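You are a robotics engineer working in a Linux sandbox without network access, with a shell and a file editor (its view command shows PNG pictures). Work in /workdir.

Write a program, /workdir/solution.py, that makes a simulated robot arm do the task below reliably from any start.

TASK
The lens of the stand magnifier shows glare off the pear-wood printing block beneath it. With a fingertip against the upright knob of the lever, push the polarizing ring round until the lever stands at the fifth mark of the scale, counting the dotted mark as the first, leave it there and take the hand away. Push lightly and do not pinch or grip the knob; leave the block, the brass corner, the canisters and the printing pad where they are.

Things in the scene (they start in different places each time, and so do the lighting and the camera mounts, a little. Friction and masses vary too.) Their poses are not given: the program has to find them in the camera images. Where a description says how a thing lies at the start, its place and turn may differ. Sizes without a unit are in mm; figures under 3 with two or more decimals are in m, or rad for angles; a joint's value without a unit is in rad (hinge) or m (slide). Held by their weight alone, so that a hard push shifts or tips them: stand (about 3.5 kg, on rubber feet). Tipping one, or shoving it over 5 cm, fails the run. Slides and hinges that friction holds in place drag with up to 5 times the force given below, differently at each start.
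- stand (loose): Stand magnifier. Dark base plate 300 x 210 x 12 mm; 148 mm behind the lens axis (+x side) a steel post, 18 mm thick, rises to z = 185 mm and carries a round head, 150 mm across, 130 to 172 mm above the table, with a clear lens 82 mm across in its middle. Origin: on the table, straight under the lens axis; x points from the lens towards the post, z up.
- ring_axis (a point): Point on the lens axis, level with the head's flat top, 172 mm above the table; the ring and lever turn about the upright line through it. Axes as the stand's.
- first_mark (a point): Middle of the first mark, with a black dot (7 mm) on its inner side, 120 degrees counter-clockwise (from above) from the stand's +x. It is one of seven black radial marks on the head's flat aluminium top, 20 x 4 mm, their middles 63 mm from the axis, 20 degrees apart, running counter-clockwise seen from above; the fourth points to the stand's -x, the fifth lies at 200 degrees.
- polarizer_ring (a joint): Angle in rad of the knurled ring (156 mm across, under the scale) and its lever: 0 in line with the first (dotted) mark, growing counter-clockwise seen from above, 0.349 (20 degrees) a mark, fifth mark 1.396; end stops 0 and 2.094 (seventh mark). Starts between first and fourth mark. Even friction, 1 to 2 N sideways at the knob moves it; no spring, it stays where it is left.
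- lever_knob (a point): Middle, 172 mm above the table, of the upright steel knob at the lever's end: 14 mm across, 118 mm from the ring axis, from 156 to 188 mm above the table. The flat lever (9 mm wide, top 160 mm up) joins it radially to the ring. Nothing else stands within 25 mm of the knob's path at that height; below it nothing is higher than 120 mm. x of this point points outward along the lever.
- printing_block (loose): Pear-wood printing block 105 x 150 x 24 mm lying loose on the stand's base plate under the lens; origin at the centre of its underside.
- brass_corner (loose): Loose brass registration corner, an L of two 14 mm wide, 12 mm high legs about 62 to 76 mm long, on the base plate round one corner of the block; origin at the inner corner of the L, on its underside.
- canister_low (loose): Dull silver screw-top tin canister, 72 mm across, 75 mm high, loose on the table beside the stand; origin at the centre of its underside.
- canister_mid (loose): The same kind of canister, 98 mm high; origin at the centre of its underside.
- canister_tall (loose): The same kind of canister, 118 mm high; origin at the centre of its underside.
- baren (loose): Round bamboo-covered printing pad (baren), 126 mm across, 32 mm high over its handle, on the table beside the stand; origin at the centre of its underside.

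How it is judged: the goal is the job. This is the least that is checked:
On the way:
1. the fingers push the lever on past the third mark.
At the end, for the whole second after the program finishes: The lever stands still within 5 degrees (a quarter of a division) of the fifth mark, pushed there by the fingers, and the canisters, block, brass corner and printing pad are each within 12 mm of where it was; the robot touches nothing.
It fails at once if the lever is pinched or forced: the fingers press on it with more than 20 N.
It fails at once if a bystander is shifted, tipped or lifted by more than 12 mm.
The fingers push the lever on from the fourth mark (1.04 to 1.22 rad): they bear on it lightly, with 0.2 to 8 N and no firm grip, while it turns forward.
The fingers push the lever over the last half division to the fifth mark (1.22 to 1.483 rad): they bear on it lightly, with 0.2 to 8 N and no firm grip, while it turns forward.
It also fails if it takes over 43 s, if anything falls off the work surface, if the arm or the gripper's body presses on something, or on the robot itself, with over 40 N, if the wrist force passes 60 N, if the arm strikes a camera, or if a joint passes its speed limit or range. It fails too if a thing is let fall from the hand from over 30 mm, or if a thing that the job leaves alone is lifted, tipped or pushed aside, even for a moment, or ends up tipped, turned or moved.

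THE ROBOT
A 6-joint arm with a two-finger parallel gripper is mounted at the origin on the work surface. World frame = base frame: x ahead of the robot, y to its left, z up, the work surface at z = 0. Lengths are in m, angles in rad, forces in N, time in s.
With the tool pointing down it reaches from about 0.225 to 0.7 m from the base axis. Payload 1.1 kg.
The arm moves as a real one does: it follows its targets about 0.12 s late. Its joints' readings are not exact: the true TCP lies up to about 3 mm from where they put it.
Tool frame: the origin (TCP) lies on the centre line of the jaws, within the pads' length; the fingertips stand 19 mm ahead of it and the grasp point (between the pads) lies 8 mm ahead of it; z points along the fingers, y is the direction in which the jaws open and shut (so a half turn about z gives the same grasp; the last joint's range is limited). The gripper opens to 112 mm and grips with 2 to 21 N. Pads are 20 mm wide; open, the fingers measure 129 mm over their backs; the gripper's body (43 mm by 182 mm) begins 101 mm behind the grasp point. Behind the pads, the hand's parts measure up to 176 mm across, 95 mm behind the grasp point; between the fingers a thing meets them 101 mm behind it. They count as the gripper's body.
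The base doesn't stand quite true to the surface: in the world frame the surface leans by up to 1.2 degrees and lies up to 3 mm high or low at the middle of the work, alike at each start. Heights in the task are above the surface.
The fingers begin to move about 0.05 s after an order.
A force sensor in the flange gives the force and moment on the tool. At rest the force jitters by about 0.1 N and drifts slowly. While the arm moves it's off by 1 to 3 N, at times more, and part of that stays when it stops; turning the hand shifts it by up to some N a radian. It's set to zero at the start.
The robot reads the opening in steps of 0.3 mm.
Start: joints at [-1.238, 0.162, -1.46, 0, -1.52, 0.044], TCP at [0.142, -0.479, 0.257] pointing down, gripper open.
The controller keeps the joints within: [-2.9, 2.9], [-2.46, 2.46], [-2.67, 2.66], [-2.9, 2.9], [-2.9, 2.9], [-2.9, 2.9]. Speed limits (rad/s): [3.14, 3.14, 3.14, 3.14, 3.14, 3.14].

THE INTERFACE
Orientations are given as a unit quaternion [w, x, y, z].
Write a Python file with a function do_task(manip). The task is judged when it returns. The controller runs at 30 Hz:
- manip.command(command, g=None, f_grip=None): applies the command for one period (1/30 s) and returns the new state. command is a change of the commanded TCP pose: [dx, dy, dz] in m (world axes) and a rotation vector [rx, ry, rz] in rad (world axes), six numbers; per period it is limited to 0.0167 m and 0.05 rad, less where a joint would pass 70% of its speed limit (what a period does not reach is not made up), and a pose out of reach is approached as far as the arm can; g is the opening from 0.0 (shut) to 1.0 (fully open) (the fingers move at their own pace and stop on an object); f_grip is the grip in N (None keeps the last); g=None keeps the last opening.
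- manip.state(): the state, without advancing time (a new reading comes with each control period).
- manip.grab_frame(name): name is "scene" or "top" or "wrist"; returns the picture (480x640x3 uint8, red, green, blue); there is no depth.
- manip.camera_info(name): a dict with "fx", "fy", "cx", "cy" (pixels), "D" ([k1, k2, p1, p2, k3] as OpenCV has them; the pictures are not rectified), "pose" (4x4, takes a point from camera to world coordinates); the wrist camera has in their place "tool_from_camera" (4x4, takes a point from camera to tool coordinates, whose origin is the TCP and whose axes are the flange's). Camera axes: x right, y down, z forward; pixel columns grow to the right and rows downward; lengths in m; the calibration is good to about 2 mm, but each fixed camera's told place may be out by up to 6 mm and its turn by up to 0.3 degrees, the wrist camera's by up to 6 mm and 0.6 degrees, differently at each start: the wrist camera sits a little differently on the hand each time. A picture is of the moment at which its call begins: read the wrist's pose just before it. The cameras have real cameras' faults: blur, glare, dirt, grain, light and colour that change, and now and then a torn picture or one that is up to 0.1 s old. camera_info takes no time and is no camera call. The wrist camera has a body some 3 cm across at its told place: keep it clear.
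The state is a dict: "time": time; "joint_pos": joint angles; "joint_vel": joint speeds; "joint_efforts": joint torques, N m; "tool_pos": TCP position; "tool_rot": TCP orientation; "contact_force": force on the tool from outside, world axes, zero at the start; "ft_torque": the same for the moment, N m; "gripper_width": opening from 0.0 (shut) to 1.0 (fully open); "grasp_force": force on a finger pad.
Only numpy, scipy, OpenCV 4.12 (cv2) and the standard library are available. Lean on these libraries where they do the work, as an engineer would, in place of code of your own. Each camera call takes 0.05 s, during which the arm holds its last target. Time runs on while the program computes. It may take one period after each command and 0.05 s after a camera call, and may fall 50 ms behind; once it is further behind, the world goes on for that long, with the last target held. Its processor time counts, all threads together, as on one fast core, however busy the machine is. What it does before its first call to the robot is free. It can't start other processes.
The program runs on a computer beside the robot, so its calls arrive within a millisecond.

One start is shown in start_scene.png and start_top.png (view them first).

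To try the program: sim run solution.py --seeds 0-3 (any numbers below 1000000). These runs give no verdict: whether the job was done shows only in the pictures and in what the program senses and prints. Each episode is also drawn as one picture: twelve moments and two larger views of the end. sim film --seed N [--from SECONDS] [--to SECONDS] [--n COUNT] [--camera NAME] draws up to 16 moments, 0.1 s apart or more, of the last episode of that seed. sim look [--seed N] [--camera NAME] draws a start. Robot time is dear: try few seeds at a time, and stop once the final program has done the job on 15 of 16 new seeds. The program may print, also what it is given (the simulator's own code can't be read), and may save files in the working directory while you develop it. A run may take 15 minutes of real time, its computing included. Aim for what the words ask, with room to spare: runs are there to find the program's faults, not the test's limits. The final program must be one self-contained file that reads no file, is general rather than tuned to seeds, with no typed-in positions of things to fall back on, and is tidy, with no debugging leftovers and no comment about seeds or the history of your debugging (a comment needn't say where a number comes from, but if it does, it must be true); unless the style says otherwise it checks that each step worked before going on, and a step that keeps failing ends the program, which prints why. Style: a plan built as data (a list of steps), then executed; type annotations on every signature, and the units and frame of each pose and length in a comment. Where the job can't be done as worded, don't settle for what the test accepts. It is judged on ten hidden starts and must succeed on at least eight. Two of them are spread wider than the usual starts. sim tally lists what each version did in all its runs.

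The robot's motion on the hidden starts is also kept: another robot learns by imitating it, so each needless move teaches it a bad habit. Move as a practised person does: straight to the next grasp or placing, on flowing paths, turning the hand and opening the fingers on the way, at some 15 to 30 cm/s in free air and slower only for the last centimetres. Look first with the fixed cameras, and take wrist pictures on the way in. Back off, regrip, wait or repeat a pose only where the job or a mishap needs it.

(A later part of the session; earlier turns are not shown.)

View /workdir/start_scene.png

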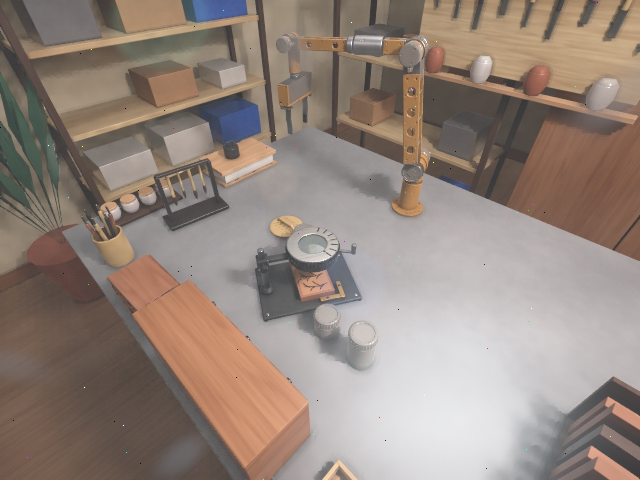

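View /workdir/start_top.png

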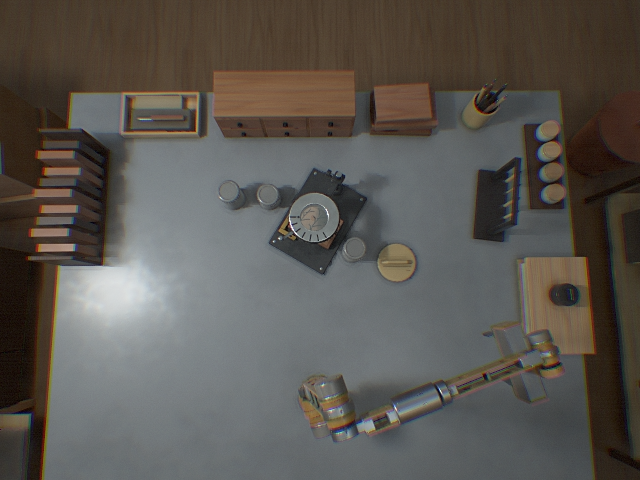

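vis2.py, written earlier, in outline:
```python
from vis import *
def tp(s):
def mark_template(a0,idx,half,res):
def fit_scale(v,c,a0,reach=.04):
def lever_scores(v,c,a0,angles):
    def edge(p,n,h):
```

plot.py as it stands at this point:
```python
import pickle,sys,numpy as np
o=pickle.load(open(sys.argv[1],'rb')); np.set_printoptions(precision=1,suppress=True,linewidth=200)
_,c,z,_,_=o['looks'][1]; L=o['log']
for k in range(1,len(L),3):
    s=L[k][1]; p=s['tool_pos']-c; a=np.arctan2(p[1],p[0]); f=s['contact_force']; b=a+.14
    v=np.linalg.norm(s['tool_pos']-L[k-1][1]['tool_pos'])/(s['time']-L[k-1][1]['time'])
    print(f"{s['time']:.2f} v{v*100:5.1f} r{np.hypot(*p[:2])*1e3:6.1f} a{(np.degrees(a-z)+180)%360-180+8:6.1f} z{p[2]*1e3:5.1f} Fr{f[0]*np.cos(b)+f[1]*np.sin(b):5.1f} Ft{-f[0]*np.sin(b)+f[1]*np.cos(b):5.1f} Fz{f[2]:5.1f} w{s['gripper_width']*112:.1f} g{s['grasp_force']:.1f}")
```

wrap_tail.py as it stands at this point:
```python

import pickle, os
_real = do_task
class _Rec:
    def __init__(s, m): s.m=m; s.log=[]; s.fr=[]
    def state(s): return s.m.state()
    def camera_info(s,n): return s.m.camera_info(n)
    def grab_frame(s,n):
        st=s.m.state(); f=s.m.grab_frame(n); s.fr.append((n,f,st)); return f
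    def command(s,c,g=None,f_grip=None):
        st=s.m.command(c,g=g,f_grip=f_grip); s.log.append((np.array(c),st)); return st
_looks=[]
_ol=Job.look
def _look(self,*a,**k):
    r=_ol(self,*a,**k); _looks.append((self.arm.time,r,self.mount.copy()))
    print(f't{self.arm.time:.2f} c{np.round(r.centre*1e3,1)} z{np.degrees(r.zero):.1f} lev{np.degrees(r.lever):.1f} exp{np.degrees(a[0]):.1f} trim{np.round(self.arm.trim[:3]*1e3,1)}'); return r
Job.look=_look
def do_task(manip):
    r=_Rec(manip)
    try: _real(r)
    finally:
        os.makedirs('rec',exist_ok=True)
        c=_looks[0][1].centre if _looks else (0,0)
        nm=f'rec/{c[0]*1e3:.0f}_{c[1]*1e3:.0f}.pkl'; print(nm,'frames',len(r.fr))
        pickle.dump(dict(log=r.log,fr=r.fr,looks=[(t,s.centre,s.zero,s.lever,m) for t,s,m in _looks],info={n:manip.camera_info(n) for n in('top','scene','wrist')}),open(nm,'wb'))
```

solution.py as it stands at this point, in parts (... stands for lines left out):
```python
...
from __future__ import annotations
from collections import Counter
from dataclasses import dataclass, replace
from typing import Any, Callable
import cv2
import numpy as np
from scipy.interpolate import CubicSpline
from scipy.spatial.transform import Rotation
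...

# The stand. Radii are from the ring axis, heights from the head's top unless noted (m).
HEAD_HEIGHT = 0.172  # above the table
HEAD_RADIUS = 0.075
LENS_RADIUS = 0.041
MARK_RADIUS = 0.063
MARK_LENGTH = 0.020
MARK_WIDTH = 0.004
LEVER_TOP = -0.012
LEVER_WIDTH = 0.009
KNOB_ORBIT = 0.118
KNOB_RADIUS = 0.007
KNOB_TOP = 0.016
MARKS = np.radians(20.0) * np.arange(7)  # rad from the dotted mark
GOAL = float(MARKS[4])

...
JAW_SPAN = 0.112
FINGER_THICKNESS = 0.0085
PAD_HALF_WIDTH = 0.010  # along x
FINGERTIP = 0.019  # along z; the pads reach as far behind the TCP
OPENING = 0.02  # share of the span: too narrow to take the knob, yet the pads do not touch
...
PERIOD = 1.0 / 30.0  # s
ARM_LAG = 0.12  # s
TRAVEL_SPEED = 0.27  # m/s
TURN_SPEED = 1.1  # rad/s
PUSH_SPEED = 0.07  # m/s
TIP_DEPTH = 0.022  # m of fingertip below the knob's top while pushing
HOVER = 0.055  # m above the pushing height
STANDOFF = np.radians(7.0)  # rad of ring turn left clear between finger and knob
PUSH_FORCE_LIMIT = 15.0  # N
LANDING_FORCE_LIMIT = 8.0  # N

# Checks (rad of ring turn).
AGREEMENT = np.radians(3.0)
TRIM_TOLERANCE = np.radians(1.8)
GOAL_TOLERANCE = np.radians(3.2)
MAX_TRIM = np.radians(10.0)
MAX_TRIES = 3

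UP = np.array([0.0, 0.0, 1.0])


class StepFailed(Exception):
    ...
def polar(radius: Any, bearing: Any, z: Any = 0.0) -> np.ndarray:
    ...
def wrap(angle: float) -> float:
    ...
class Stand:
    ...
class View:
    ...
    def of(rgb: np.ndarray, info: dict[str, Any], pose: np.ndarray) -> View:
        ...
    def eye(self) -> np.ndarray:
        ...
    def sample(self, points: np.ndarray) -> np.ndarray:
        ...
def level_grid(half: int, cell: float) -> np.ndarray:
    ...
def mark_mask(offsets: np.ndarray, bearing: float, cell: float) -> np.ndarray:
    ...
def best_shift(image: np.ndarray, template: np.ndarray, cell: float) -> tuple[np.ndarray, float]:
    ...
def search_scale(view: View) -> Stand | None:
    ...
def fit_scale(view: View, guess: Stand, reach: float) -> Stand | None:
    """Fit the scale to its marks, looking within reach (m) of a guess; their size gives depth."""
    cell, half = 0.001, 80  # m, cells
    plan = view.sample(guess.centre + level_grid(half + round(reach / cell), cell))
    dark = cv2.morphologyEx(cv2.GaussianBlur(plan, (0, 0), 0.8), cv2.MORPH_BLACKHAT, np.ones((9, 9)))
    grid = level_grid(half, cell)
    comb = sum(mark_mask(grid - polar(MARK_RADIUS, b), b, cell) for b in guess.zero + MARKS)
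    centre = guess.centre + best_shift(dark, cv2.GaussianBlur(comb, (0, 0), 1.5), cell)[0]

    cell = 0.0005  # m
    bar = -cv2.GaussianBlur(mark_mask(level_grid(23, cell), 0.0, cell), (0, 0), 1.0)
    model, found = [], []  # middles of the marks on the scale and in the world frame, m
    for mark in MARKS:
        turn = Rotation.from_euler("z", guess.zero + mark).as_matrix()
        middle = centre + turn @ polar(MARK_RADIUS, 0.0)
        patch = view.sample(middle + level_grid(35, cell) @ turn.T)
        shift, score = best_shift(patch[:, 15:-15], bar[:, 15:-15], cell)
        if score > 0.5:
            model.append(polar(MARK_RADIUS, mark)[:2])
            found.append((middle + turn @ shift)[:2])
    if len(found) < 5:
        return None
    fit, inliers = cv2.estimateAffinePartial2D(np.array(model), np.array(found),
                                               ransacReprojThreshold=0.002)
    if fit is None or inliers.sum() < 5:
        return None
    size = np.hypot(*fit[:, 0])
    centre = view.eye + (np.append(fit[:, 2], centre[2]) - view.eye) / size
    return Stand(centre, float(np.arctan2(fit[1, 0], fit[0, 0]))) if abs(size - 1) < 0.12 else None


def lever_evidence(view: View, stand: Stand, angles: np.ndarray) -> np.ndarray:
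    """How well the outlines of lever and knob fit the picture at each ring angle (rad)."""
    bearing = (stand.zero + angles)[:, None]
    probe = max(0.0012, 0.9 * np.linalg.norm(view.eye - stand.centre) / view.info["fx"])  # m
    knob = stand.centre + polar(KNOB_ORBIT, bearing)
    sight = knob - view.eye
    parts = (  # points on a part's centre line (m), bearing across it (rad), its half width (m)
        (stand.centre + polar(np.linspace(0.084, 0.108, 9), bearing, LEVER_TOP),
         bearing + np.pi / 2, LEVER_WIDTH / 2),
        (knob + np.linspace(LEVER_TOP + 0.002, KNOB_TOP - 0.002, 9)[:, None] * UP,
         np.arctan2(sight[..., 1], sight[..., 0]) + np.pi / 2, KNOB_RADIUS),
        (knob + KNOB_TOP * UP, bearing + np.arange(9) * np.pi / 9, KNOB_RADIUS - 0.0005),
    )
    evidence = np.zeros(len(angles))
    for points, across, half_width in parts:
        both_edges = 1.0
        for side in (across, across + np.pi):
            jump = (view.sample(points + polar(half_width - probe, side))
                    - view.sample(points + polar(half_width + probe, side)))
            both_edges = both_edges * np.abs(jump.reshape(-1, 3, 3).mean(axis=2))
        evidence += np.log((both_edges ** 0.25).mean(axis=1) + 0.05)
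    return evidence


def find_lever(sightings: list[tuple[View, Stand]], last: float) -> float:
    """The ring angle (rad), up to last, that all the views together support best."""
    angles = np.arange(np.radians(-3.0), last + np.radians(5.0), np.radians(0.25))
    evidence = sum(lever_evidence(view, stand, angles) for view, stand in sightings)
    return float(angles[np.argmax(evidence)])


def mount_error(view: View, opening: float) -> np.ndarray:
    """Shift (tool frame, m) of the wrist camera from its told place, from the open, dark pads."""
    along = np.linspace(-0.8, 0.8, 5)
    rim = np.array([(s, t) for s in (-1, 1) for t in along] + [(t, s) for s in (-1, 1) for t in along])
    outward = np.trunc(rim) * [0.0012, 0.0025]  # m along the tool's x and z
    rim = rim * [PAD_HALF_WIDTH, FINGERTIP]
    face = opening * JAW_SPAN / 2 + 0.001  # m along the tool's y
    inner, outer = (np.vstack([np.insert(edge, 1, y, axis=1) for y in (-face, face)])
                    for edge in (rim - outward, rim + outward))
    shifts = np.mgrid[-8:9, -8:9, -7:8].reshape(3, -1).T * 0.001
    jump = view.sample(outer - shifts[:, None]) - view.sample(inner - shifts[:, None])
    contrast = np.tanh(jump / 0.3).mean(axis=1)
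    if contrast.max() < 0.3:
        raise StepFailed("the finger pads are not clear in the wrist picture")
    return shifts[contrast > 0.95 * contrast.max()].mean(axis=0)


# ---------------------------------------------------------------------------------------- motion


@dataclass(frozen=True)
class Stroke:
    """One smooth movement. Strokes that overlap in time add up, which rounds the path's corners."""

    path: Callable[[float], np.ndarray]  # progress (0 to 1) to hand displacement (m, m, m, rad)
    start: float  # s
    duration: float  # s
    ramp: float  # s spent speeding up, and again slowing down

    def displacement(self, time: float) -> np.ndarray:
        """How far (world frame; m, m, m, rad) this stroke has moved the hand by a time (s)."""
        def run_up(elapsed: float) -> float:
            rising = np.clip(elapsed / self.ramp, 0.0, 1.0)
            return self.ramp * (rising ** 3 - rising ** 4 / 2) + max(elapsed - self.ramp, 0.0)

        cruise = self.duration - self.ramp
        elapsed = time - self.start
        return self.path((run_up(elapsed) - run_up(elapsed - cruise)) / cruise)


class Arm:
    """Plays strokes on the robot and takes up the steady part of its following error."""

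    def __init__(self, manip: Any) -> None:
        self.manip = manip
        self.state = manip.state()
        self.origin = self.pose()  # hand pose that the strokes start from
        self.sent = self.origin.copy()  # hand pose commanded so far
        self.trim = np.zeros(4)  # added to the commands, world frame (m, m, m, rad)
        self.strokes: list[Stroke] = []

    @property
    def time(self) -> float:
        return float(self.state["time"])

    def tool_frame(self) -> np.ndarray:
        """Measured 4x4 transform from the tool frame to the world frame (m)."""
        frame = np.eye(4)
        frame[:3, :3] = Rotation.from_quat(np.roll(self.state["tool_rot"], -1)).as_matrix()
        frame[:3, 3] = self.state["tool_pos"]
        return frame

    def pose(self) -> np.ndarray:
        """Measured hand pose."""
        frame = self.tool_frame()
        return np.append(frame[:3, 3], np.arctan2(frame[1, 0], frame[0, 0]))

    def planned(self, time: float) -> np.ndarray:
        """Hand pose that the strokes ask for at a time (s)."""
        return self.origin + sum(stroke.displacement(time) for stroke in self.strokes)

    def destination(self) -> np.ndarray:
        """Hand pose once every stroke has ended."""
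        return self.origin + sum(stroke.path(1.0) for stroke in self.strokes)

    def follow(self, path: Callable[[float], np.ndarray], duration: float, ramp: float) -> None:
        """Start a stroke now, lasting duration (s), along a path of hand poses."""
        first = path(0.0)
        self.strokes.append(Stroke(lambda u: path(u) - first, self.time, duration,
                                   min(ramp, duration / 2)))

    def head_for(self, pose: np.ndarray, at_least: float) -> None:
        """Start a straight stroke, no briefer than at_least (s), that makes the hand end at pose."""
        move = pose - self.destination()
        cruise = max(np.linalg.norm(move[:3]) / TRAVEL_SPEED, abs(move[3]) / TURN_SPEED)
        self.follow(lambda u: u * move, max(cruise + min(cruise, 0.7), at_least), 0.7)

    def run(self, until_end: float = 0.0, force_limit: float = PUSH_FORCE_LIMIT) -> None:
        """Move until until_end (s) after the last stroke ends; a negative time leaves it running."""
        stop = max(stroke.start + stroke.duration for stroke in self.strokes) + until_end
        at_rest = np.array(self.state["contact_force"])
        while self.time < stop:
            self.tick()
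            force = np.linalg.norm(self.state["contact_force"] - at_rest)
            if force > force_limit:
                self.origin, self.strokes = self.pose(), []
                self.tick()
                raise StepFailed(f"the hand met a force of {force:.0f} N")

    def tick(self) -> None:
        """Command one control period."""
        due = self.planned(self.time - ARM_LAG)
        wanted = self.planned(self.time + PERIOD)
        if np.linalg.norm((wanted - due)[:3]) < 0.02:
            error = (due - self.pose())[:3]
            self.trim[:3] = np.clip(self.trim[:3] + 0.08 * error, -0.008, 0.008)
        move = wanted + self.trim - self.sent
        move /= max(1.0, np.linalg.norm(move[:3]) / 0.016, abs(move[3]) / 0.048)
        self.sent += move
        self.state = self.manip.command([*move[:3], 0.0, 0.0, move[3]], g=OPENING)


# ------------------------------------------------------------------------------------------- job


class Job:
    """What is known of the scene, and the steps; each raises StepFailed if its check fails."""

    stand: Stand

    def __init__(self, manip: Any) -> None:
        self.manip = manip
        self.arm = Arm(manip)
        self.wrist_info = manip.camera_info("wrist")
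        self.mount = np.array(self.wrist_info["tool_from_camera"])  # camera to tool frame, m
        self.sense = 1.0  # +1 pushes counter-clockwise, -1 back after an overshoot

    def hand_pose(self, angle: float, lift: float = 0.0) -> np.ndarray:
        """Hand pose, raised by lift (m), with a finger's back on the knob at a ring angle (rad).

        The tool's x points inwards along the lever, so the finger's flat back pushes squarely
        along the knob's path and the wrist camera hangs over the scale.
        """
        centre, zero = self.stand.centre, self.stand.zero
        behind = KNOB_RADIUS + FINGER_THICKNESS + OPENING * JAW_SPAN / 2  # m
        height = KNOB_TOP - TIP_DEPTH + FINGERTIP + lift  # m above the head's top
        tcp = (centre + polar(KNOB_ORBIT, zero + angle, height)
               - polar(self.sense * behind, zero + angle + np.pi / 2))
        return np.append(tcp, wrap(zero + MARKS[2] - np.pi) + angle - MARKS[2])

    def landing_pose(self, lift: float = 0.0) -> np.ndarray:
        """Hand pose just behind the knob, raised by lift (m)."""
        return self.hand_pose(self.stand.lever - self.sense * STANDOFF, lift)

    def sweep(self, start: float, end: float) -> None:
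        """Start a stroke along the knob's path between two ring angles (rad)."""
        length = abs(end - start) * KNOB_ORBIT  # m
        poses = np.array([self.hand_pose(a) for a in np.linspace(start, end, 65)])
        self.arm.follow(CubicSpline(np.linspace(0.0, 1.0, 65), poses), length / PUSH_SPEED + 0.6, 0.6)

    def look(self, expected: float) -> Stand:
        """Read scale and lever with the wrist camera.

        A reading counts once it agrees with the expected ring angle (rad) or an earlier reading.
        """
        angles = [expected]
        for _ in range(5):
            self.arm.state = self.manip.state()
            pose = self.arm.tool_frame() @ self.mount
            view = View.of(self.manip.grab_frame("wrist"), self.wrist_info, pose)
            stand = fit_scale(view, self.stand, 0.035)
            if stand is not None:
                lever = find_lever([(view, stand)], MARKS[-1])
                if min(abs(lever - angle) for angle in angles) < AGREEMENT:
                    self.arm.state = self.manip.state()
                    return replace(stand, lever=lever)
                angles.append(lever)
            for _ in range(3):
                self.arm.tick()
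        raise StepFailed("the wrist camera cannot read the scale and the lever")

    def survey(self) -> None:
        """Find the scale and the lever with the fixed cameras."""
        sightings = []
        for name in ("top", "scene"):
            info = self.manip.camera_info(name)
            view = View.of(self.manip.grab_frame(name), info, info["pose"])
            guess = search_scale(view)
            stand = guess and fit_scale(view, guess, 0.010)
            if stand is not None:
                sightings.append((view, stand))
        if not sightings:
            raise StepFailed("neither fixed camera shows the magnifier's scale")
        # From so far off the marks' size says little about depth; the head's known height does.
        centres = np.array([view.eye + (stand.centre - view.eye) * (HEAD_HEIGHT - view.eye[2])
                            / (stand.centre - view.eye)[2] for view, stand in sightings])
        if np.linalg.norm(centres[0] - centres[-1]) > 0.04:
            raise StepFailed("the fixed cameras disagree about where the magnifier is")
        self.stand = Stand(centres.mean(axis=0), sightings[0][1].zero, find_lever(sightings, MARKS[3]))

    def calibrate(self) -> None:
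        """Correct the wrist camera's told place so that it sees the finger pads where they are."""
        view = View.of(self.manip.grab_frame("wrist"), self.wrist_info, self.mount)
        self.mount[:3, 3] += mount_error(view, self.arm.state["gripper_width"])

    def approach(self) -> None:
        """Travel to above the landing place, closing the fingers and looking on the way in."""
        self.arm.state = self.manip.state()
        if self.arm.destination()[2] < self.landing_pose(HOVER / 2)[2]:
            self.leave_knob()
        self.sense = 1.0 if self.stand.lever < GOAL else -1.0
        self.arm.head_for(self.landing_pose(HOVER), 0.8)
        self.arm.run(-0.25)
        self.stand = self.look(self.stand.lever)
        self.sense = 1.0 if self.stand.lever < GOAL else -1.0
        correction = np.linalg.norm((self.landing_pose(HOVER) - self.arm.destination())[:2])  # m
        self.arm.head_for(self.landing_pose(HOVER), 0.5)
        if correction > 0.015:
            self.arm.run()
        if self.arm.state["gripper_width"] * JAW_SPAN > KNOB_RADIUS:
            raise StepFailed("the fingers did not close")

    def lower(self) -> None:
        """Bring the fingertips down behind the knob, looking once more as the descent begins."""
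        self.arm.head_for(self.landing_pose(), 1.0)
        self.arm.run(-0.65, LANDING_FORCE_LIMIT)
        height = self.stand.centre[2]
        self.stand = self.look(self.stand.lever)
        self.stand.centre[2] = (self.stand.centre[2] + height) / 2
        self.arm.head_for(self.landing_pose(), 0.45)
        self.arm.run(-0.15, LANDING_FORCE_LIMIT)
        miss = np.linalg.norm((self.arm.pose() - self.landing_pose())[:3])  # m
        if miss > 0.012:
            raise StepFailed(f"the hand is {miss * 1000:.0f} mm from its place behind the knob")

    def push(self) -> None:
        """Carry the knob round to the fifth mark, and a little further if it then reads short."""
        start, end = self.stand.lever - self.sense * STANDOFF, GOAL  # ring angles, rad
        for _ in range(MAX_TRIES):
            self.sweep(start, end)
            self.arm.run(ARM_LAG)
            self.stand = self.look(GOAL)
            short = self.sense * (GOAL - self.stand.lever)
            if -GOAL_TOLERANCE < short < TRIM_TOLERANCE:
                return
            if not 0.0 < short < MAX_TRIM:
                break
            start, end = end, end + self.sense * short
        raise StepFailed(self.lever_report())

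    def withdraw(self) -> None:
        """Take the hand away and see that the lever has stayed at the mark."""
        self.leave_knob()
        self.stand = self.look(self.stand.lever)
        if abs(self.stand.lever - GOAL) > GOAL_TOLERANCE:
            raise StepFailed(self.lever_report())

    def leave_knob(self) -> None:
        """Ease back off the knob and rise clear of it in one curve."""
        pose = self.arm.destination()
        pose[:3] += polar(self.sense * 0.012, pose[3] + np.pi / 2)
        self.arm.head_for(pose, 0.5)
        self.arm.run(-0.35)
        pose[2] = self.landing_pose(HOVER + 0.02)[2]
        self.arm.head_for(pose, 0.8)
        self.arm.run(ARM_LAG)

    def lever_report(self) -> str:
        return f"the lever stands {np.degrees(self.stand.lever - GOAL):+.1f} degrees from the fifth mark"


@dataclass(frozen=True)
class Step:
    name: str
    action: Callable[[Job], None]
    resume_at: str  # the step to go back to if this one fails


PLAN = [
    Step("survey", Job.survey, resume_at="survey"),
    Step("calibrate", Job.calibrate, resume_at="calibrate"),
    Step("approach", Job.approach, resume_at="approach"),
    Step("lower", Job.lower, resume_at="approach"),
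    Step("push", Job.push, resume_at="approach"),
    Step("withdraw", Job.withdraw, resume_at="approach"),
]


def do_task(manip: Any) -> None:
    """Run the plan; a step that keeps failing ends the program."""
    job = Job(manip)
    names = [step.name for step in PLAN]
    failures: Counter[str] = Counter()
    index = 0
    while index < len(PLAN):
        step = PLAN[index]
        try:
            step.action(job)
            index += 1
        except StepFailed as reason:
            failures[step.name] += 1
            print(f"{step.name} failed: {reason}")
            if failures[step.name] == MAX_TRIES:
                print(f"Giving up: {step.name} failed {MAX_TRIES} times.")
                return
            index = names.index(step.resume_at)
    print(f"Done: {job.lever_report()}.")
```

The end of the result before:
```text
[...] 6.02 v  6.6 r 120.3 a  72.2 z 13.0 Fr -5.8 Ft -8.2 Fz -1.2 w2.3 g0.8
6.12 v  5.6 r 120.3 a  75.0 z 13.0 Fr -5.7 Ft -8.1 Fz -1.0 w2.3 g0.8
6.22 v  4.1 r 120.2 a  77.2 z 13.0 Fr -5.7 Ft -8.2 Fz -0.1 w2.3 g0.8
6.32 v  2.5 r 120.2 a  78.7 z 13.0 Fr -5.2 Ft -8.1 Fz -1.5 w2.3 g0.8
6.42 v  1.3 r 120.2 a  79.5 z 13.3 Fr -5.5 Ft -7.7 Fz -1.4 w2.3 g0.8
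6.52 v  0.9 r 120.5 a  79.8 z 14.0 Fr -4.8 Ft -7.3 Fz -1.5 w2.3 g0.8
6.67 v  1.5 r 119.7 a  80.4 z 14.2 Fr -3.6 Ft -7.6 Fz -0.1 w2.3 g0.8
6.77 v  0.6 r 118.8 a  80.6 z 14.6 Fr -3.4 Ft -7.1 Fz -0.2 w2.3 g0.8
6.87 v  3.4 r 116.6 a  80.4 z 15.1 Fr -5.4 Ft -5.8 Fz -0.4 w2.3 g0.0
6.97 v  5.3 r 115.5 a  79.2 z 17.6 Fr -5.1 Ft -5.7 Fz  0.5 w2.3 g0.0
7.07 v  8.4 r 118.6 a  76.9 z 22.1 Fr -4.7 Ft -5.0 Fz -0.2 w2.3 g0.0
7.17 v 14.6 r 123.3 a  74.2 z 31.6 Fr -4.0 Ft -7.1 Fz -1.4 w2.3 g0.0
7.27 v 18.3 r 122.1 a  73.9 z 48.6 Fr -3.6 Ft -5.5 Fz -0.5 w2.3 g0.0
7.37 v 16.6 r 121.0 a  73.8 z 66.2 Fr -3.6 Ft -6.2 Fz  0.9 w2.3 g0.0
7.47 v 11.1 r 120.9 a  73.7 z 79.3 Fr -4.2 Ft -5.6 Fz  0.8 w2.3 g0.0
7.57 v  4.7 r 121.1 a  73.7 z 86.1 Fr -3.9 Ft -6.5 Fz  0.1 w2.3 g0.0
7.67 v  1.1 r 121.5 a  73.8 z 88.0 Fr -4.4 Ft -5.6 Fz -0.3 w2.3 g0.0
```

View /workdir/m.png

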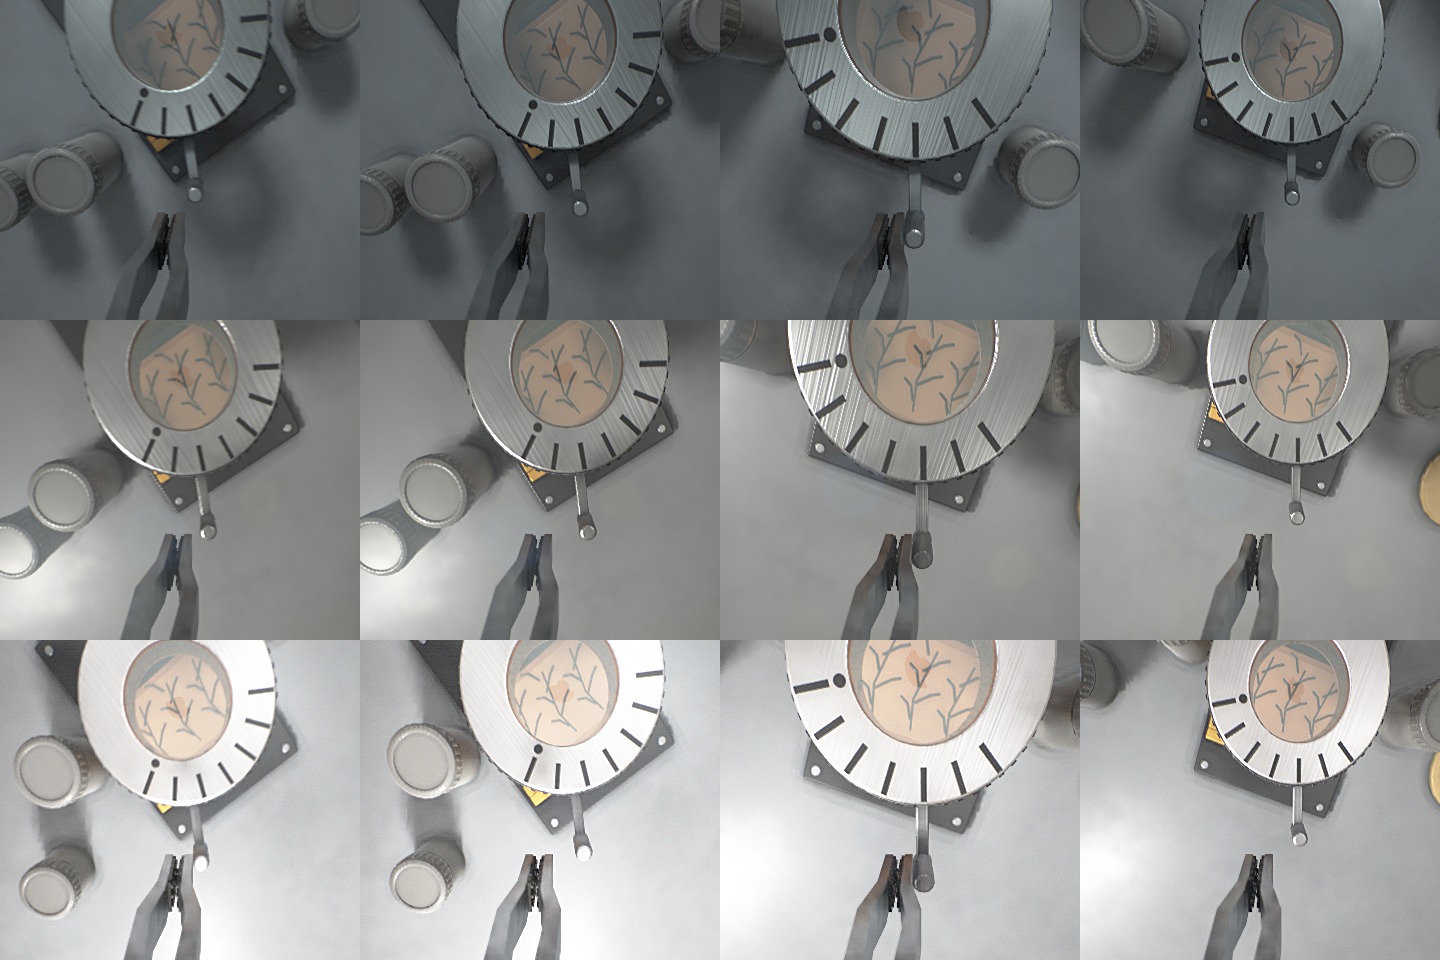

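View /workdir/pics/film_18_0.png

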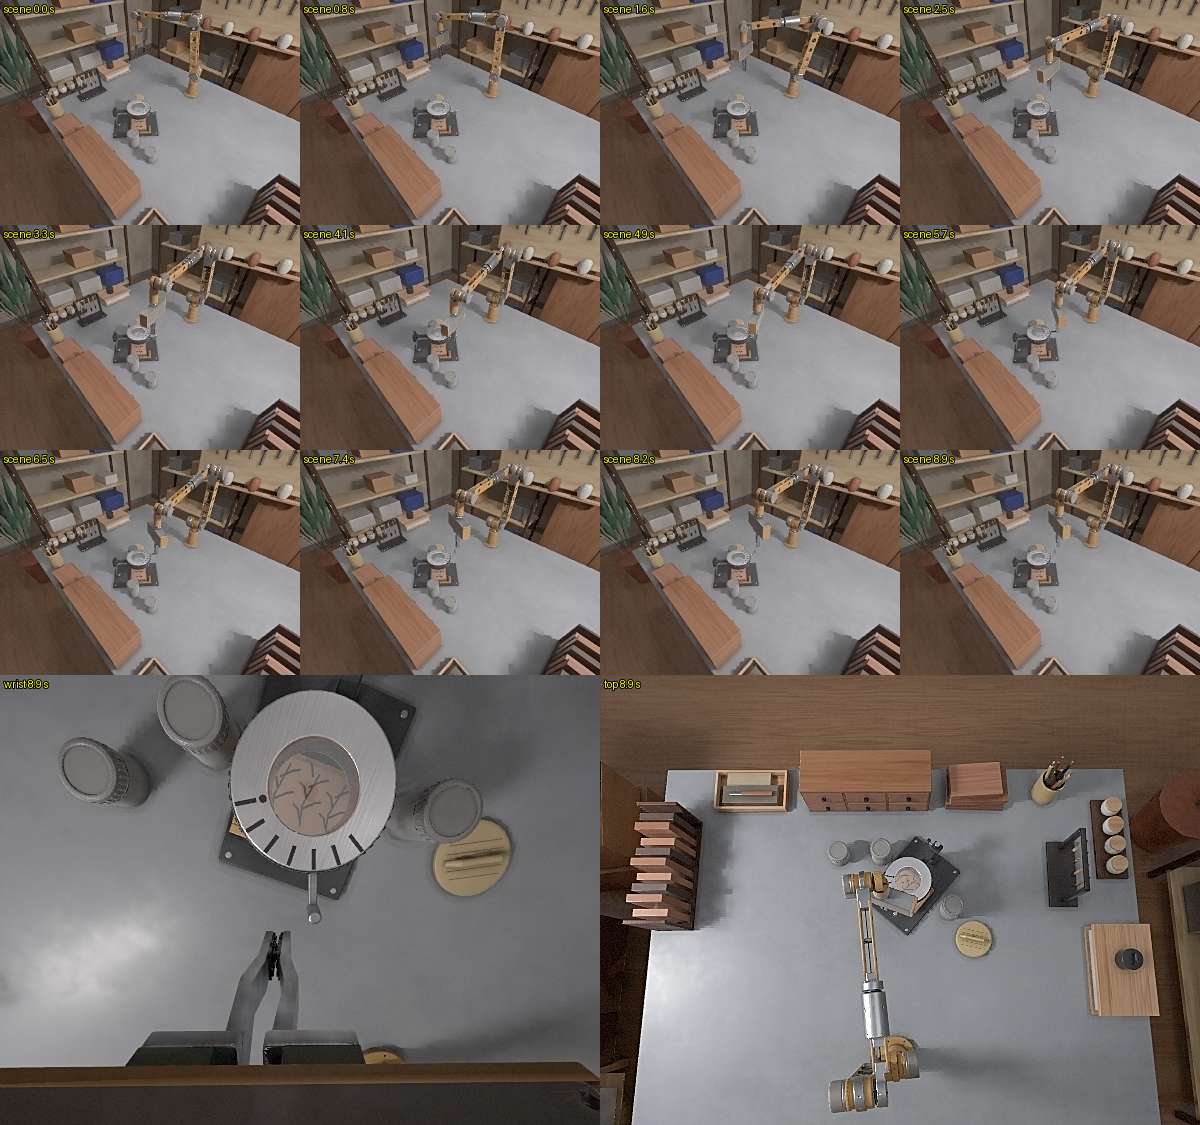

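```bash
cd /workdir; cat > t5.py <<'E'
from solution import *
import pickle,glob
from vis2 import tp
np.set_printoptions(precision=2,suppress=True,linewidth=200)
def dots(v,s,r):
    b=s.zero+MARKS[1]*np.array([-1,0,1])[:,None]
    p=v.sample(s.centre+polar(r,b+np.radians([-10,0,10])))
    return np.minimum(p[:,0],p[:,2])-p[:,1]
for f in sorted(glob.glob('d/p*.pkl')):
    o=pickle.load(open(f,'rb'))
    for n in('top','scene'):
        v=View.of(o[n][0],o[n+'_i'],o[n+'_i']['pose']); s=fit_scale(v,search_scale(v),.01); print(dots(v,s,.048),end=' ')
    print()
for f in glob.glob('rec/*'):
    o=pickle.load(open(f,'rb')); _,c,z,_,m=o['looks'][0]
    for n,im,st in o['fr'][3:]:
        v=View.of(im,o['info'][n],tp(st)@m); s=fit_scale(v,Stand(c,z),.03); print(dots(v,s,.048),np.array([dots(v,s,r)[1] for r in np.arange(.042,.054,.001)]))
E
python3 t5.py
```

```text
[-0.01  0.49 -0.03] [-0.03  0.41  0.03] 
[-0.03  0.56 -0.05] [-0.    0.56 -0.01] 
[-0.01  0.46  0.  ] [-0.04  0.42  0.01] 
[ 0.02  0.7  -0.07] [-0.01  0.59 -0.01] 
[-0.01  0.84  0.01] [-0.    0.31  0.  ] 
[ 0.01  0.76 -0.01] [-0.01  0.42  0.01] 
[ 0.    0.84 -0.02] [-0.01  0.43 -0.02] 
[-0.04  0.91 -0.02] [-0.    0.34  0.01] 
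[-0.02  0.63 -0.03] [ 0.    0.58 -0.03] 
[-0.01  0.81 -0.03] [-0.31  0.51  0.01] 
[-0.01  0.74  0.01] [ 0.    0.37 -0.  ] 
[-0.    0.71  0.03] [ 0.01  0.42 -0.03] 
[-0.    0.8  -0.03] [-0.05 -0.01  0.35  0.82  0.84  0.79  0.8   0.8   0.49  0.1  -0.02  0.11]
[-0.01  0.82 -0.09] [ 0.03  0.07  0.57  0.97  0.85  0.81  0.82  0.9   0.83  0.15 -0.04  0.01]
[-0.05  0.79 -0.01] [ 0.   -0.02  0.86  0.88  0.81  0.79  0.79  0.85  0.88 -0.02 -0.04  0.1 ]
[-0.02  0.88 -0.02] [-0.07  0.04  0.63  0.99  0.89  0.85  0.88  1.04  0.93  0.08 -0.08 -0.01]
[-0.01  0.74 -0.01] [-0.12 -0.02  0.26  0.76  0.8   0.71  0.74  0.78  0.71  0.16 -0.04  0.04]
[-0.01  0.74 -0.06] [-0.18 -0.08  0.31  0.83  0.81  0.73  0.74  0.8   0.84  0.24 -0.04 -0.07]
[ 0.03  0.75 -0.03] [-0.05 -0.12  0.27  0.84  0.57  0.68  0.75  0.66  0.77  0.28 -0.18  0.07]
[-0.03  0.74 -0.03] [-0.14 -0.11  0.46  0.96  0.73  0.72  0.74  0.79  0.97  0.16 -0.12  0.03]
[-0.04  0.61 -0.02] [-0.04 -0.02  0.24  0.62  0.69  0.62  0.61  0.65  0.52  0.13 -0.06 -0.01]
[-0.05  0.6   0.  ] [ 0.03 -0.03  0.34  0.73  0.62  0.59  0.6   0.62  0.6   0.08 -0.07 -0.07]
[-0.21  0.48 -0.12] [ 0.   -0.03  0.76  0.67  0.62  0.7   0.48  0.63  0.78  0.07  0.03 -0.18]
[-0.05  0.6   0.  ] [ 0.01 -0.03  0.46  0.79  0.65  0.63  0.6   0.67  0.63  0.04 -0.06 -0.05]
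```

```bash
cd /workdir; python3 - <<'E'
s=open('solution.py').read()
def rep(a,b):
    global s
    assert s.count(a)==1,a
    s=s.replace(a,b)
def between(a,b,new):
    global s
    i=s.index(a); j=s.index(b,i); s=s[:i]+new+s[j:]
rep("MARK_WIDTH = 0.004\n","MARK_WIDTH = 0.004\nDOT_RADIUS = 0.047  # where the first mark's dot lies\n")
rep("""PUSH_FORCE_LIMIT = 15.0  # N
LANDING_FORCE_LIMIT = 8.0  # N
""","""TRIM_GAIN = 0.08  # share of the following error taken up each period in free air
GIVE = 0.00005  # m per N and period that the hand yields vertically while it pushes

# Forces at which a movement is stopped (N).
FINGER_LIMIT = 15.0
WRIST_LIMIT = 25.0
LANDING_LIMIT = 6.0  # upwards, in free air
""")
rep("TRIM_TOLERANCE = ","NUDGE_TOLERANCE = "); rep("MAX_TRIM = ","MAX_NUDGE = ")
between("    centre = view.eye + (np.append(fit","def lever_evidence",'''    if abs(size - 1.0) > 0.12:
        return None
    centre = view.eye + (np.append(fit[:, 2], centre[2]) - view.eye) / size
    return Stand(centre, dotted_bearing(view, centre, float(np.arctan2(fit[1, 0], fit[0, 0]))))


def dotted_bearing(view: View, centre: np.ndarray, first: float) -> float:
    """The bearing (rad) taken for the first mark, or its neighbour's if that clearly has the dot."""
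    bearings = first + MARKS[1] * np.array([0.0, -1.0, 1.0])
    seen = view.sample(centre + polar(DOT_RADIUS, bearings[:, None] + MARKS[1] * np.array([-0.5, 0, 0.5])))
    dark = np.minimum(seen[:, 0], seen[:, 2]) - seen[:, 1]
    return float(bearings[np.argmax(dark + [0.2, 0.0, 0.0])])


''')
rep('''def mount_error(view: View, opening: float) -> np.ndarray:''','''def mount_error(view: View, opening: float) -> np.ndarray | None:''')
rep('''        raise StepFailed("the finger pads are not clear in the wrist picture")''','''        return None''')
rep('''"""Plays strokes on the robot and takes up the steady part of its following error."""''','''"""Plays strokes on the robot, watching the forces."""''')
between("    def run(self","# ------------------------------------------------------------------------------------------- job",'''    def halt(self) -> None:
        """Drop every stroke and hold the hand where it is."""
        self.origin, self.strokes = self.pose(), []
        self.tick()

    def following_error(self) -> np.ndarray:
        """Where the TCP is due by now less where it is (world frame, m)."""
        return (self.planned(self.time - ARM_LAG) - self.pose())[:3]

    def run(self, until_end: float = 0.0, pushing: bool = False) -> None:
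        """Move until until_end (s) after the last stroke ends; a negative time leaves it running.

        Moving slowly in free air, the hand takes up its following error. Pushing, it yields
        vertically instead, so that it does not drag the knob up or down.
        """
        stop = max(stroke.start + stroke.duration for stroke in self.strokes) + until_end
        unloaded = np.array(self.state["contact_force"])  # world frame, N
        while self.time < stop:
            self.tick()
            force = self.state["contact_force"] - unloaded
            finger = 2.0 * self.state["grasp_force"]  # the reading is shared between both fingers
            if (finger > FINGER_LIMIT or np.linalg.norm(force) > WRIST_LIMIT
                    or (not pushing and force[2] > LANDING_LIMIT)):
                self.halt()
                raise StepFailed(f"the hand met a force of {max(finger, np.linalg.norm(force)):.0f} N")
            behind = (self.planned(self.time) - self.planned(self.time - ARM_LAG))[:3]  # m
            if pushing:
                self.trim[2] += GIVE * force[2] * (finger > 0.0)
            elif np.linalg.norm(behind) < 0.008:
                self.trim[:3] += TRIM_GAIN * self.following_error()
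            self.trim = np.clip(self.trim, -0.008, 0.008)

    def tick(self) -> None:
        """Command one control period."""
        move = self.planned(self.time + PERIOD) + self.trim - self.sent
        move /= max(1.0, np.linalg.norm(move[:3]) / 0.016, abs(move[3]) / 0.048)
        self.sent += move
        self.state = self.manip.command([*move[:3], 0.0, 0.0, move[3]], g=OPENING)


''')
rep('''        self.state = manip.state()
        self.origin''','''        self.origin''')
rep('''    @property
    def time(self)''','''    @property
    def state(self) -> dict[str, Any]:
        return self.manip.state()

    @property
    def time(self)''') if False else None
rep('''        self.manip = manip
        self.origin''','''        self.manip = manip
        self.state = manip.state()
        self.origin''')
rep('''    def tool_frame(self)''','''    def refresh(self) -> None:
        """Read the state anew, as is needed after a camera call."""
        self.state = self.manip.state()

    def tool_frame(self)''')
rep("after an overshoot\n","after an overshoot\n        self.lowered = False  # whether the fingers are, or may be, down at the knob's height\n")
between("    def look(self","    def survey",'''    def glance(self) -> Stand | None:
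        """Read scale and lever from one wrist picture."""
        self.arm.refresh()
        pose = self.arm.tool_frame() @ self.mount
        view = View.of(self.manip.grab_frame("wrist"), self.wrist_info, pose)
        stand = fit_scale(view, self.stand, 0.035)
        if stand is not None:
            stand = replace(stand, lever=find_lever([(view, stand)], MARKS[-1]))
        self.arm.refresh()
        return stand

    def look(self, expected: float) -> Stand:
        """Glance until a reading agrees with the expected ring angle (rad) or an earlier reading."""
        angles = [expected]
        for _ in range(5):
            stand = self.glance()
            if stand is not None:
                if min(abs(stand.lever - angle) for angle in angles) < AGREEMENT:
                    return stand
                angles.append(stand.lever)
            for _ in range(3):
                self.arm.tick()
        raise StepFailed("the wrist camera cannot read the scale and the lever")

''')
between("    def calibrate","    def lever_report",'''    def calibrate(self) -> None:
        """Correct the wrist camera's told place so that it sees the finger pads where they are."""
        view = View.of(self.manip.grab_frame("wrist"), self.wrist_info, self.mount)
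        shift = mount_error(view, self.arm.state["gripper_width"])
        if shift is None:
            print("The finger pads are not clear in the wrist picture; keeping the camera's told place.")
        else:
            self.mount[:3, 3] += shift

    def approach(self) -> None:
        """Travel to above the landing place, closing the fingers and looking on the way in."""
        self.arm.refresh()
        self.aim_above_knob(0.8)
        self.arm.run(-0.3)
        self.stand = self.look(self.stand.lever)
        if self.aim_above_knob(0.5) > 0.015:
            self.arm.run()
        if self.arm.state["gripper_width"] * JAW_SPAN > KNOB_RADIUS:
            raise StepFailed("the fingers did not close")

    def aim_above_knob(self, at_least: float) -> float:
        """Head for above the knob's far side from the goal, taking at_least (s); return the shift (m)."""
        self.sense = 1.0 if self.stand.lever < GOAL else -1.0
        shift = (self.landing_pose(HOVER) - self.arm.destination())[:2]
        self.arm.head_for(self.landing_pose(HOVER), at_least)
        return float(np.linalg.norm(shift))

    def lower(self) -> None:
        """Bring the fingertips down behind the knob, looking once more as the descent begins."""
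        self.lowered = True
        self.arm.head_for(self.landing_pose(), 0.95)
        self.arm.run(-0.6)
        seen = self.glance()
        if seen is not None:
            if abs(seen.lever - self.stand.lever) > AGREEMENT:
                self.arm.halt()
                raise StepFailed("the knob is not where it was first seen")
            # A late picture misleads along the motion: the first one sideways, this one in height.
            height = np.clip(seen.centre[2], self.stand.centre[2] - 0.002, self.stand.centre[2] + 0.002)
            self.stand = replace(seen, centre=np.append(seen.centre[:2], height))
            self.arm.head_for(self.landing_pose(), 0.45)
        self.arm.run(-0.25)
        miss = np.linalg.norm(self.arm.following_error())  # m
        if miss > 0.010:
            self.arm.halt()
            raise StepFailed(f"the hand is {miss * 1000:.0f} mm off its path down to the knob")

    def push(self) -> None:
        """Carry the knob round to the fifth mark, and nudge it on if it then reads short."""
        start, end = self.stand.lever - self.sense * STANDOFF, GOAL  # ring angles, rad
        for _ in range(MAX_TRIES):
            self.sweep(start, end)
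            self.arm.run(ARM_LAG, pushing=True)
            self.stand = self.look(GOAL)
            short = self.sense * (GOAL - self.stand.lever)
            if -GOAL_TOLERANCE < short < NUDGE_TOLERANCE:
                return
            if not 0.0 < short < MAX_NUDGE:
                break
            start, end = end, end + self.sense * short
        raise StepFailed(self.lever_report())

    def withdraw(self) -> None:
        """Take the hand away and see that the lever has stayed at the mark."""
        self.leave_knob()
        self.stand = self.look(self.stand.lever)
        if abs(self.stand.lever - GOAL) > GOAL_TOLERANCE:
            raise StepFailed(self.lever_report())

    def leave_knob(self) -> None:
        """If the fingers are down, ease them back off the knob and rise clear of it in one curve."""
        if not self.lowered:
            return
        pose = self.arm.destination()
        pose[:3] += polar(self.sense * 0.015, pose[3] + np.pi / 2)
        self.arm.head_for(pose, 0.5)
        for _ in range(5):
            self.arm.tick()
        pose[2] = self.landing_pose(HOVER + 0.02)[2]
        self.arm.head_for(pose, 0.8)
        while self.arm.time < self.arm.end() + ARM_LAG:
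            self.arm.tick()
        self.lowered = False

''')
rep('''        stop = max(stroke.start + stroke.duration for stroke in self.strokes) + until_end
''','')
rep("while self.time < stop:","while self.time < self.end() + until_end:")
rep('''    def follow(self''','''    def end(self) -> float:
        """The time (s) at which the last stroke ends."""
        return max(stroke.start + stroke.duration for stroke in self.strokes)

    def follow(self''')
rep('Job.lower, resume_at="approach"','Job.lower, resume_at="withdraw"')
rep('Job.push, resume_at="approach"','Job.push, resume_at="withdraw"')
rep("# the step to go back to if this one fails","# the step to go on with if this one fails")
rep('''                print(f"Giving up''','''                job.leave_knob()
                print(f"Giving up''')
open('solution.py','w').write(s)
w=open('wrap_tail.py').read()
w=w.replace("_ol=Job.look","_ol=Job.glance").replace("Job.look=_look","Job.glance=_look").replace(" exp{np.degrees(a[0]):.1f}","").replace("r=_ol(self,*a,**k); ","r=_ol(self,*a,**k)\n    if r is None: print('no reading'); return r\n    ")
w=w.replace("print(nm,'frames',len(r.fr))","g=np.array([2*s['grasp_force'] for _,s in r.log]); fz=np.array([s['contact_force'][2] for _,s in r.log]); on=np.flatnonzero(g>0) if g.any() else [0]; print(nm,'frames',len(r.fr),f'finger med{np.median(g[on]):.1f} max{g.max():.1f} gaps{on[-1]-on[0]+1-len(on)} Fz {fz[on].min():.1f} {fz[on].max():.1f}')")
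open('wrap_tail.py','w').write(w)
E
cat solution.py wrap_tail.py > dev.py; sim run dev.py --seeds 0,3,4,5 2>&1 | grep -v drawn;  python3 plot.py rec/559_-40.pkl | tail -48
```

```text
seed 0: ran (8.72 s)
  peaks (forces smoothed over 0.04 s; joint_speed as a share of its limit): {'wrist_N': 4.39, 'joint_speed': 0.28}
  printed:
    t3.13 c[559.2 -39.8 173.3] z80.0 lev31.2 trim[-0.   0.1 -0.3]
    t3.55 c[558.8 -39.9 173.4] z80.0 lev31.5 trim[ 1.5  0.9 -1.5]
    t6.27 c[557.6 -40.6 174.1] z80.0 lev78.7 trim[ 1.5  0.9 -5.3]
    t7.42 c[557.6 -40.  173.3] z80.0 lev79.5 trim[ 1.5  0.9 -5.3]
    Done: the lever stands -0.5 degrees from the fifth mark.
    rec/559_-40.pkl frames 7 finger med3.5 max3.6 gaps0 Fz -2.9 0.2
seed 3: ran (9.38 s)
  peaks (forces smoothed over 0.04 s; joint_speed as a share of its limit): {'wrist_N': 3.79, 'joint_speed': 0.29}
  printed:
    t3.20 c[594.9  10.2 173.7] z129.7 lev11.5 trim[ 0.   0.1 -0.3]
    t3.62 c[594.7  10.3 173.6] z130.0 lev11.0 trim[ 1.8  1.2 -1.9]
    t6.93 c[594.6   9.3 174.8] z130.0 lev78.5 trim[ 1.8  1.2 -4.7]
    t8.08 c[594.2   9.3 173.5] z129.8 lev79.2 trim[ 1.8  1.2 -4.7]
    Done: the lever stands -0.8 degrees from the fifth mark.
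    rec/595_10.pkl frames 7 finger med3.2 max3.3 gaps0 Fz -2.9 0.4
seed 4: ran (9.02 s)
  peaks (forces smoothed over 0.04 s; joint_speed as a share of its limit): {'wrist_N': 5.3, 'joint_speed': 0.28}
  printed:
    t3.27 c[538.3  54.3 173.5] z108.5 lev26.2 trim[ 0.   0.1 -0.3]
    t3.68 c[538.1  54.1 174.5] z108.4 lev26.2 trim[ 1.7  1.6 -1.7]
    t6.57 c[537.6  53.9 174.6] z108.6 lev79.0 trim[ 1.7  1.6 -4.6]
    t7.72 c[537.   53.7 173.4] z108.5 lev79.2 trim[ 1.7  1.6 -4.6]
    Done: the lever stands -0.8 degrees from the fifth mark.
    rec/538_54.pkl frames 7 finger med4.6 max4.8 gaps0 Fz -3.5 1.1
seed 5: ran (9.38 s)
  peaks (forces smoothed over 0.04 s; joint_speed as a share of its limit): {'wrist_N': 3.42, 'joint_speed': 0.3}
  printed:
    t3.47 c[646.2  59.1 176.7] z117.0 lev19.7 trim[ 0.   0.1 -0.3]
    t3.88 c[646.2  59.1 176.4] z117.0 lev20.0 trim[ 1.8  0.9 -1.8]
    t6.93 c[646.3  58.  176.6] z116.9 lev79.0 trim[ 1.8  0.9 -4.9]
    t8.08 c[646.3  57.9 176.3] z117.1 lev79.2 trim[ 1.8  0.9 -4.9]
    Done: the lever stands -0.8 degrees from the fifth mark.
    rec/646_59.pkl frames 7 finger med2.7 max2.8 gaps0 Fz -2.5 0.8
4 run
2.52 v 26.9 r 117.0 a 118.1 z 72.6 Fr  0.4 Ft  0.3 Fz -0.3 w2.3 g0.0
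2.62 v 27.1 r  99.3 a 107.3 z 72.1 Fr -0.1 Ft  0.1 Fz -0.4 w2.3 g0.0
2.72 v 26.9 r  86.5 a  92.6 z 71.6 Fr -0.0 Ft -1.5 Fz -1.3 w2.3 g0.0
2.82 v 26.6 r  81.1 a  74.6 z 71.1 Fr -0.4 Ft -0.3 Fz -0.1 w2.3 g0.0
2.92 v 24.6 r  84.0 a  56.9 z 70.6 Fr -0.4 Ft -1.1 Fz -0.6 w2.3 g0.0
3.02 v 20.6 r  92.4 a  43.7 z 70.1 Fr -1.0 Ft  0.8 Fz  0.5 w2.3 g0.0
3.17 v 13.0 r 105.4 a  32.7 z 69.4 Fr  0.6 Ft -0.7 Fz -1.2 w2.3 g0.0
3.27 v  9.4 r 110.4 a  29.4 z 69.5 Fr -0.1 Ft -0.1 Fz  0.4 w2.3 g0.0
3.37 v  4.4 r 114.0 a  26.4 z 68.2 Fr -1.0 Ft  0.4 Fz  0.1 w2.3 g0.0
3.47 v  5.3 r 115.8 a  25.1 z 64.4 Fr  0.8 Ft  0.6 Fz -0.1 w2.3 g0.0
3.62 v  7.0 r 117.2 a  23.6 z 55.9 Fr -0.4 Ft  0.2 Fz  0.1 w2.3 g0.0
3.72 v 14.1 r 117.6 a  23.7 z 43.1 Fr -0.0 Ft -0.1 Fz -0.7 w2.3 g0.0
3.82 v 11.1 r 117.5 a  24.1 z 31.0 Fr -0.3 Ft -1.4 Fz -0.1 w2.3 g0.0
3.92 v  7.7 r 117.5 a  24.4 z 22.1 Fr  0.5 Ft -0.4 Fz -1.0 w2.3 g0.0
4.02 v  4.0 r 117.5 a  24.6 z 16.9 Fr  1.0 Ft -0.0 Fz -0.1 w2.3 g0.0
4.12 v  2.7 r 117.5 a  24.9 z 14.3 Fr -0.6 Ft -0.7 Fz  0.1 w2.3 g0.0
4.22 v  2.9 r 117.6 a  26.0 z 12.4 Fr -0.2 Ft -1.1 Fz  0.2 w2.3 g0.0
4.32 v  4.2 r 117.6 a  27.8 z 12.7 Fr  0.6 Ft -0.3 Fz -0.6 w2.3 g0.0
4.42 v  5.7 r 117.7 a  30.4 z 12.9 Fr  1.0 Ft  0.0 Fz -0.3 w2.3 g0.0
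4.52 v  1.4 r 118.0 a  32.5 z 13.2 Fr -0.3 Ft -4.4 Fz -2.9 w2.3 g1.7
4.62 v  6.7 r 118.2 a  35.7 z 13.0 Fr -0.6 Ft -2.3 Fz -2.5 w2.3 g1.7
4.72 v  6.9 r 118.2 a  39.0 z 12.8 Fr -0.5 Ft -2.5 Fz -1.9 w2.3 g1.7
4.82 v  6.9 r 118.3 a  42.4 z 12.7 Fr -0.3 Ft -2.5 Fz -2.4 w2.3 g1.7
4.92 v  7.0 r 118.4 a  45.8 z 12.5 Fr  0.1 Ft -2.8 Fz -1.6 w2.3 g1.7
5.02 v  7.0 r 118.5 a  49.1 z 12.3 Fr  0.3 Ft -1.8 Fz -1.9 w2.3 g1.7
5.12 v  7.0 r 118.5 a  52.5 z 12.1 Fr  1.5 Ft -1.1 Fz -1.9 w2.3 g1.7
5.22 v  6.9 r 118.6 a  55.9 z 12.0 Fr  0.7 Ft -1.5 Fz -0.9 w2.3 g1.8
5.32 v  6.9 r 118.7 a  59.2 z 11.8 Fr  1.8 Ft -1.4 Fz -2.4 w2.3 g1.8
5.42 v  6.9 r 118.8 a  62.6 z 11.6 Fr  2.9 Ft -1.0 Fz -1.9 w2.3 g1.8
5.52 v  7.0 r 118.8 a  66.0 z 11.4 Fr  2.8 Ft  0.1 Fz -0.2 w2.3 g1.8
5.62 v  6.9 r 118.9 a  69.4 z 11.3 Fr  4.0 Ft -0.8 Fz -0.5 w2.3 g1.8
5.72 v  6.4 r 119.0 a  72.5 z 11.1 Fr  2.9 Ft -0.5 Fz -0.8 w2.3 g1.8
5.82 v  5.1 r 119.0 a  75.2 z 11.0 Fr  4.0 Ft -0.6 Fz -0.6 w2.3 g1.7
5.92 v  3.3 r 119.1 a  77.1 z 10.9 Fr  3.6 Ft  0.0 Fz -0.4 w2.3 g1.7
6.02 v  2.3 r 119.0 a  78.4 z 10.8 Fr  4.8 Ft -0.9 Fz -0.5 w2.3 g1.7
6.12 v  1.5 r 118.9 a  79.2 z 10.8 Fr  4.8 Ft -0.8 Fz -0.9 w2.3 g1.7
6.22 v  1.0 r 118.9 a  79.7 z 10.8 Fr  4.5 Ft -0.2 Fz -0.4 w2.3 g1.7
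6.37 v  0.6 r 118.7 a  80.2 z 10.7 Fr  4.8 Ft -0.5 Fz -0.2 w2.3 g1.7
6.47 v  0.2 r 118.7 a  80.3 z 10.7 Fr  4.9 Ft -0.3 Fz -0.0 w2.3 g1.6
6.57 v  1.7 r 119.3 a  80.1 z 10.6 Fr  4.9 Ft  3.8 Fz -0.6 w2.3 g0.0
6.67 v  5.6 r 120.9 a  78.7 z 12.6 Fr  4.3 Ft  3.2 Fz -1.0 w2.3 g0.0
6.77 v 12.5 r 120.0 a  75.7 z 20.9 Fr  3.4 Ft  3.8 Fz -1.4 w2.3 g0.0
6.87 v 15.1 r 121.0 a  74.3 z 34.1 Fr  4.8 Ft  3.2 Fz -0.2 w2.3 g0.0
6.97 v 18.1 r 120.9 a  73.9 z 51.7 Fr  4.6 Ft  3.8 Fz -0.5 w2.3 g0.0
7.07 v 15.0 r 120.6 a  73.7 z 68.1 Fr  4.7 Ft  3.7 Fz  0.2 w2.3 g0.0
7.17 v  9.1 r 120.6 a  73.7 z 79.2 Fr  4.4 Ft  2.9 Fz  0.9 w2.3 g0.0
7.27 v  3.2 r 120.8 a  73.7 z 84.3 Fr  4.7 Ft  3.4 Fz -0.6 w2.3 g0.0
7.37 v  0.6 r 121.1 a  73.7 z 85.3 Fr  4.2 Ft  3.7 Fz -0.8 w2.3 g0.0
```

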